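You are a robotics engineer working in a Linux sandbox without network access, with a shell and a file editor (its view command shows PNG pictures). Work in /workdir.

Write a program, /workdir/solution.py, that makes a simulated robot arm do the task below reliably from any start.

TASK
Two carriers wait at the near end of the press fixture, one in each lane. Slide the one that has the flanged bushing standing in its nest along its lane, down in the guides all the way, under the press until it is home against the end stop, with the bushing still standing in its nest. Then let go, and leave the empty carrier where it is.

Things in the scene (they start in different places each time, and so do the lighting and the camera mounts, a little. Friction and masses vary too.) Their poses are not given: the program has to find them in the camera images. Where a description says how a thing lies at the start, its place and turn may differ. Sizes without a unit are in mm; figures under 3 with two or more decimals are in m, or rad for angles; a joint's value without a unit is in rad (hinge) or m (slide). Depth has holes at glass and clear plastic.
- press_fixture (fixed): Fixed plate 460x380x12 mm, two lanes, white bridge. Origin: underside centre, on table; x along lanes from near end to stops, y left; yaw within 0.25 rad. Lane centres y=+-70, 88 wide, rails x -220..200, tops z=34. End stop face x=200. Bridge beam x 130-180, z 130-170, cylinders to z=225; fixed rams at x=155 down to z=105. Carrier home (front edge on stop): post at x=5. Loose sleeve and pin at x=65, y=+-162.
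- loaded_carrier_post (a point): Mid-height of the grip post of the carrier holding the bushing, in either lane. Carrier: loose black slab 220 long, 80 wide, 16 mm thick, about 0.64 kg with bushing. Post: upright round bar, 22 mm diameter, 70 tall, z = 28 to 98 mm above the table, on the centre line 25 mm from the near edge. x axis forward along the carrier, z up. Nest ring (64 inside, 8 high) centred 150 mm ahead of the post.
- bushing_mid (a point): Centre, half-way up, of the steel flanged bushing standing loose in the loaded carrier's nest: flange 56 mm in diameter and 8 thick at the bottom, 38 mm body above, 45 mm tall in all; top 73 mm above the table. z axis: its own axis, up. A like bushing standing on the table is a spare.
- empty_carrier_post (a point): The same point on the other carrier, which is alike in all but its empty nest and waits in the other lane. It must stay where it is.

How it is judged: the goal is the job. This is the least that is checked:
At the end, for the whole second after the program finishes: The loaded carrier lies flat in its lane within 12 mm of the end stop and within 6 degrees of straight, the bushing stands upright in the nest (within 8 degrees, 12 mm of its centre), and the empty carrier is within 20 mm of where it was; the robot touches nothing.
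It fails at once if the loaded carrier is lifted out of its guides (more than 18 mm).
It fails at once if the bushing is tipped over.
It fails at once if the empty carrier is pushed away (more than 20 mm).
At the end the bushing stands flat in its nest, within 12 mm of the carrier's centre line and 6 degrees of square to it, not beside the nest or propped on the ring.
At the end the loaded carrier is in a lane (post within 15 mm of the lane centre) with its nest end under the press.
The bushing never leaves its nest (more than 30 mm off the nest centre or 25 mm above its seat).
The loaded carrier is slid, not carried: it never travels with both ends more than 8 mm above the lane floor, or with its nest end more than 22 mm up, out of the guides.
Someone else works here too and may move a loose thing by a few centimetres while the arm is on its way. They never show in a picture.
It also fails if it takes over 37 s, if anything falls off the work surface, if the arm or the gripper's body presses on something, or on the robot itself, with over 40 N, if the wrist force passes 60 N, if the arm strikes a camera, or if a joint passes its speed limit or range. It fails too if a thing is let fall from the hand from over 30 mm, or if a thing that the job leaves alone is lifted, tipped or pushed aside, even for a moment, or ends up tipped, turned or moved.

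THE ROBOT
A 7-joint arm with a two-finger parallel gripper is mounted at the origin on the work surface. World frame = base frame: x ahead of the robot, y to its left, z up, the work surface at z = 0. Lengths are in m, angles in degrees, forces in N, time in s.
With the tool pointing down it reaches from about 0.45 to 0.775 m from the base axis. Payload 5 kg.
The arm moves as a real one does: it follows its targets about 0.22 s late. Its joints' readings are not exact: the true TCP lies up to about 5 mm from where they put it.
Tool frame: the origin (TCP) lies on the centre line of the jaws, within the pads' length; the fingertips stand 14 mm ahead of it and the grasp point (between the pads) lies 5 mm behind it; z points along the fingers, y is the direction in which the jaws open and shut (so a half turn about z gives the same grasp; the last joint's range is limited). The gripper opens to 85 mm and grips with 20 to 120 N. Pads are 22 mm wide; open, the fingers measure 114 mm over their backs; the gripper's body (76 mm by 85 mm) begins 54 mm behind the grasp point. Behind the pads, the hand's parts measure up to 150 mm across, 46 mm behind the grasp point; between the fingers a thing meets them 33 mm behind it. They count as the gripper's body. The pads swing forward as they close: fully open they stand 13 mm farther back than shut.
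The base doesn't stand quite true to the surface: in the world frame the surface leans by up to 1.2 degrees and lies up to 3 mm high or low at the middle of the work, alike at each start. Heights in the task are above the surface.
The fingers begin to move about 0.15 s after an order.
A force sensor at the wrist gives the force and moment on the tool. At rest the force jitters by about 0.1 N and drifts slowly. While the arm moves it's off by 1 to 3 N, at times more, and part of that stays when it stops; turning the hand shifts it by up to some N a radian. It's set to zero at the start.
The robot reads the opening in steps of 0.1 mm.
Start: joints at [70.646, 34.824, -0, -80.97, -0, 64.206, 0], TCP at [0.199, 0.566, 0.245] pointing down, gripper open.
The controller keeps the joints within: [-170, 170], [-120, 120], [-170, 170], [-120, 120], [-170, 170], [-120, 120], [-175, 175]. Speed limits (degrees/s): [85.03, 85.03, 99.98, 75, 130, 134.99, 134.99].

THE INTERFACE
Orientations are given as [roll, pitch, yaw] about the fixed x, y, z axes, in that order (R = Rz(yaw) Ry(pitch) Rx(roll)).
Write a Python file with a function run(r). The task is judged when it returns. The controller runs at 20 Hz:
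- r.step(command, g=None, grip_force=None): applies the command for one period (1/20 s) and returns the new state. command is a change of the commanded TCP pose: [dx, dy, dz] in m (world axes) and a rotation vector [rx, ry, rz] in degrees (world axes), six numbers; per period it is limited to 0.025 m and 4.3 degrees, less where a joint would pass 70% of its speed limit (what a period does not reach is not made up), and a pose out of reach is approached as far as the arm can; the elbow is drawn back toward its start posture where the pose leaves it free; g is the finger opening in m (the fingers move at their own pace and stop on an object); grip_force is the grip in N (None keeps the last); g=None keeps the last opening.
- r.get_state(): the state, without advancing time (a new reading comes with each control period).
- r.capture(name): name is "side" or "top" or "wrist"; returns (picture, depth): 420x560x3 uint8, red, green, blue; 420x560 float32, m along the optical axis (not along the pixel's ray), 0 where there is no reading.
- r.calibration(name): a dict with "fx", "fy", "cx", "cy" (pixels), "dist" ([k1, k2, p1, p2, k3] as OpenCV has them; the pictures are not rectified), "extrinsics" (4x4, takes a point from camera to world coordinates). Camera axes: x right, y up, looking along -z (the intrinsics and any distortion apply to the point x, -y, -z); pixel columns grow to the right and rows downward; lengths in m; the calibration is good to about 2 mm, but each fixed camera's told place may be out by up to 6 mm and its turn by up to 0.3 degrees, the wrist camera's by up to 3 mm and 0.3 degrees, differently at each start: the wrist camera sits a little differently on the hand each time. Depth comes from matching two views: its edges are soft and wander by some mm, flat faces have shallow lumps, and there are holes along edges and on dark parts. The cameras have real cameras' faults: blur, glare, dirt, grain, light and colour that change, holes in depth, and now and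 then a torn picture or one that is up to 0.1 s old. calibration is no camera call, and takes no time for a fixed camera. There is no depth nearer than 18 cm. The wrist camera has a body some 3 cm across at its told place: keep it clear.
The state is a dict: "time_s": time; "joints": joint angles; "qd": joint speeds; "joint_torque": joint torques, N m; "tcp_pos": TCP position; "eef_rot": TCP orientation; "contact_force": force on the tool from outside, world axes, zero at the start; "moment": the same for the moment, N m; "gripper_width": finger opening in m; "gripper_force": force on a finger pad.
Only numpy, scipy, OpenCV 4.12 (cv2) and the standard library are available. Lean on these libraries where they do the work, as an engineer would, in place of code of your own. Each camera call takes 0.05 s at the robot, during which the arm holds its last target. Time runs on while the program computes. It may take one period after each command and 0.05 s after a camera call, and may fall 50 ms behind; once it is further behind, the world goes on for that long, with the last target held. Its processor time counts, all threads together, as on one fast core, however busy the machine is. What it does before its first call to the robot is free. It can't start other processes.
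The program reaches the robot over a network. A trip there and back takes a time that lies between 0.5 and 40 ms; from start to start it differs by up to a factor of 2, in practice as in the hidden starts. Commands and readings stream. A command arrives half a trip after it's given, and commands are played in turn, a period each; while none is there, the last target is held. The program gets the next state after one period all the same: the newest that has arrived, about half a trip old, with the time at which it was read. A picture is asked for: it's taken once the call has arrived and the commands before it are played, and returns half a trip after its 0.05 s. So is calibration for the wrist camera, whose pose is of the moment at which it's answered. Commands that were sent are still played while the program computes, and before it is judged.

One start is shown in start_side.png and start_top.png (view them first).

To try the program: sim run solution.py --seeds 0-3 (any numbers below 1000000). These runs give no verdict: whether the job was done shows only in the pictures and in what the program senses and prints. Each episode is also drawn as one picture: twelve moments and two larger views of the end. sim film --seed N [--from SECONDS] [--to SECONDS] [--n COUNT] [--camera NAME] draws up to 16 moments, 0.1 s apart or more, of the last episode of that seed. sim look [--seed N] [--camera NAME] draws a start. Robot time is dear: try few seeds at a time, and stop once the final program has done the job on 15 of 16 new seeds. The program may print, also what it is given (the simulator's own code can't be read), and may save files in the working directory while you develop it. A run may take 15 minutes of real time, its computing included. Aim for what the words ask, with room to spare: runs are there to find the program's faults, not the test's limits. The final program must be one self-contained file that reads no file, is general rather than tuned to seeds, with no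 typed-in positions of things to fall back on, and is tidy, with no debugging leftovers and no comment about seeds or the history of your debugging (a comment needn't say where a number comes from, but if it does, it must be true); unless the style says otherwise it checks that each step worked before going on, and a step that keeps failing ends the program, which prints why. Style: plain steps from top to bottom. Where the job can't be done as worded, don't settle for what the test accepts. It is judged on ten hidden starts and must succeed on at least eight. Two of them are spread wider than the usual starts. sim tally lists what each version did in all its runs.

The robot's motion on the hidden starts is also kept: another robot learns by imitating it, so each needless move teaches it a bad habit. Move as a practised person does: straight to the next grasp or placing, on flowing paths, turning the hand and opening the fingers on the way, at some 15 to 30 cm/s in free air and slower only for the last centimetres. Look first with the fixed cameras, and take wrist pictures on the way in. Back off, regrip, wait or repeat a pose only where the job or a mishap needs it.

View /workdir/start_side.png

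View /workdir/start_top.png

```bash
cd /workdir; ls -la; sim --help; sim run --help; sim look --help; sim film --help; nproc
```

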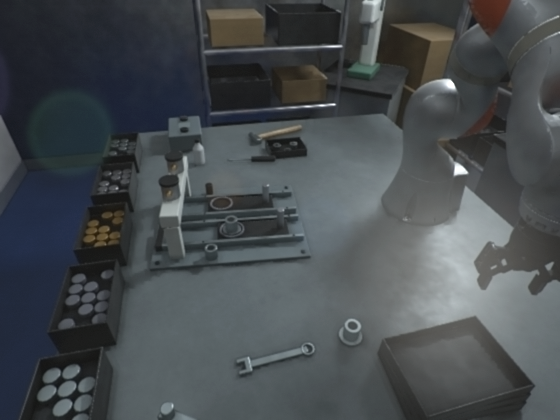

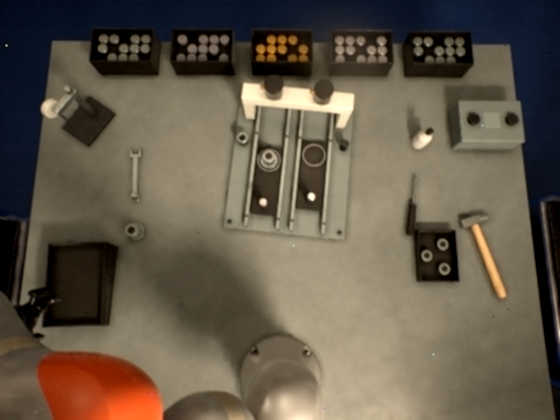

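```text
total 528
drwxr-xr-x  3 agent agent   4096 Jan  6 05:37 .
drwxr-xr-x 23 root  root    4096 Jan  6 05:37 ..
drwxr-xr-x  2 agent agent   4096 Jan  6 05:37 pics
-rw-r--r--  1 agent agent 250607 Jan  1  1970 start_side.png
-rw-r--r--  1 agent agent 273019 Jan  1  1970 start_top.png
usage: sim [-h] {run,look,film,tally} ...

positional arguments:
  {run,look,film,tally}

options:
  -h, --help            show this help message and exit
usage: sim run [-h] [--seeds SEEDS] [--film] program

positional arguments:
  program

options:
  -h, --help     show this help message and exit
  --seeds SEEDS
  --film
usage: sim look [-h] [--seed SEED] [--camera CAMERA]

options:
  -h, --help       show this help message and exit
  --seed SEED
  --camera CAMERA
usage: sim film [-h] [--seed SEED] [--from START] [--to STOP] [--n N]
                [--camera CAMERA]

options:
  -h, --help       show this help message and exit
  --seed SEED
  --from START
  --to STOP
  --n N
  --camera CAMERA
4
```

```bash
cd /workdir; mkdir -p data; cat > probe.py <<'E'
import numpy as np, pickle, time, os
def run(r):
    d={'s':r.get_state()}
    for n in ('top','side','wrist'):
        d[n]=r.capture(n); d[n+'_cal']=r.calibration(n)
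    d['top2']=r.capture('top')
    k=len(os.listdir('/workdir/data'))
    pickle.dump(d,open(f'/workdir/data/p{k}.pkl','wb'))
    np.set_printoptions(precision=4,suppress=True)
    print(k,d['s'])
    for n in ('top','side','wrist'): print(n,d[n+'_cal'])
E
sim run probe.py --seeds 0-0; ls data pics; python -c "import matplotlib, cv2, scipy; print('ok')"
```

```text
seed 0: ran (1.57 s)
  peaks (forces smoothed over 0.04 s; joint_speed as a share of its limit): {'wrist_N': 0.02, 'joint_speed': 0.0}
  printed:
    0 {'time_s': 0.0, 'joints': array([ 70.6456,  34.8243,   0.0002, -80.9704,  -0.    ,  64.2055,
             0.0002]), 'qd': array([-0.0802, -0.024 , -0.0809,  0.0295,  0.0379,  0.1461,  0.0111]), 'joint_torque': array([  0.3509, -58.4977,  -0.361 ,  23.7173,  -0.625 ,   0.0415,
             0.0131]), 'tcp_pos': array([0.1988, 0.5661, 0.2453]), 'eef_rot': array([-179.9999,    0.0001,   70.6456]), 'contact_force': array([0., 0., 0.]), 'moment': array([-0.0014, -0.0009, -0.0021]), 'gripper_force': 0.0, 'gripper_width': 0.085426}
    top {'fx': 384.58, 'fy': 384.58, 'cx': 279.5, 'cy': 209.5, 'dist': array([-0.05,  0.06,  0.  ,  0.  ,  0.  ]), 'extrinsics': array([[-0.025 ,  0.9747, -0.222 ,  0.2537],
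           [-0.9996, -0.0265, -0.0034,  0.0043],
           [-0.0092,  0.2218,  0.975 ,  1.1813],
           [ 0.    ,  0.    ,  0.    ,  1.    ]])}
    side {'fx': 370.055, 'fy': 370.055, 'cx': 279.5, 'cy': 209.5, 'dist': array([-0.05,  0.06,  0.  ,  0.  ,  0.  ]), 'extrinsics': array([[-0.9693, -0.1404,  0.2016,  0.7392],
           [ 0.2455, -0.5878,  0.7709,  0.8901],
           [ 0.0103,  0.7967,  0.6042,  0.7561],
           [ 0.    ,  0.    ,  0.    ,  1.    ]])}
    wrist {'fx': 344.56625, 'fy': 344.18125000000003, 'cx': 283.035, 'cy': 212.25625, 'dist': array([-0.0515,  0.0548, -0.    ,  0.0002, -0.0177]), 'extrinsics': array([[ 0.9436,  0.3165,  0.0968,  0.2308],
           [-0.331 ,  0.9027,  0.2748,  0.6337],
           [-0.0004, -0.2914,  0.9566,  0.3747],
           [ 0.    ,  0.    ,  0.    ,  1.    ]])}
1 run
data:
p0.pkl

pics:
Traceback (most recent call last):
  File "<string>", line 1, in <module>
    import matplotlib, cv2, scipy; print('ok')
    ^^^^^^^^^^^^^^^^^^^^^^^^^^^^^
ModuleNotFoundError: No module named 'matplotlib'
```

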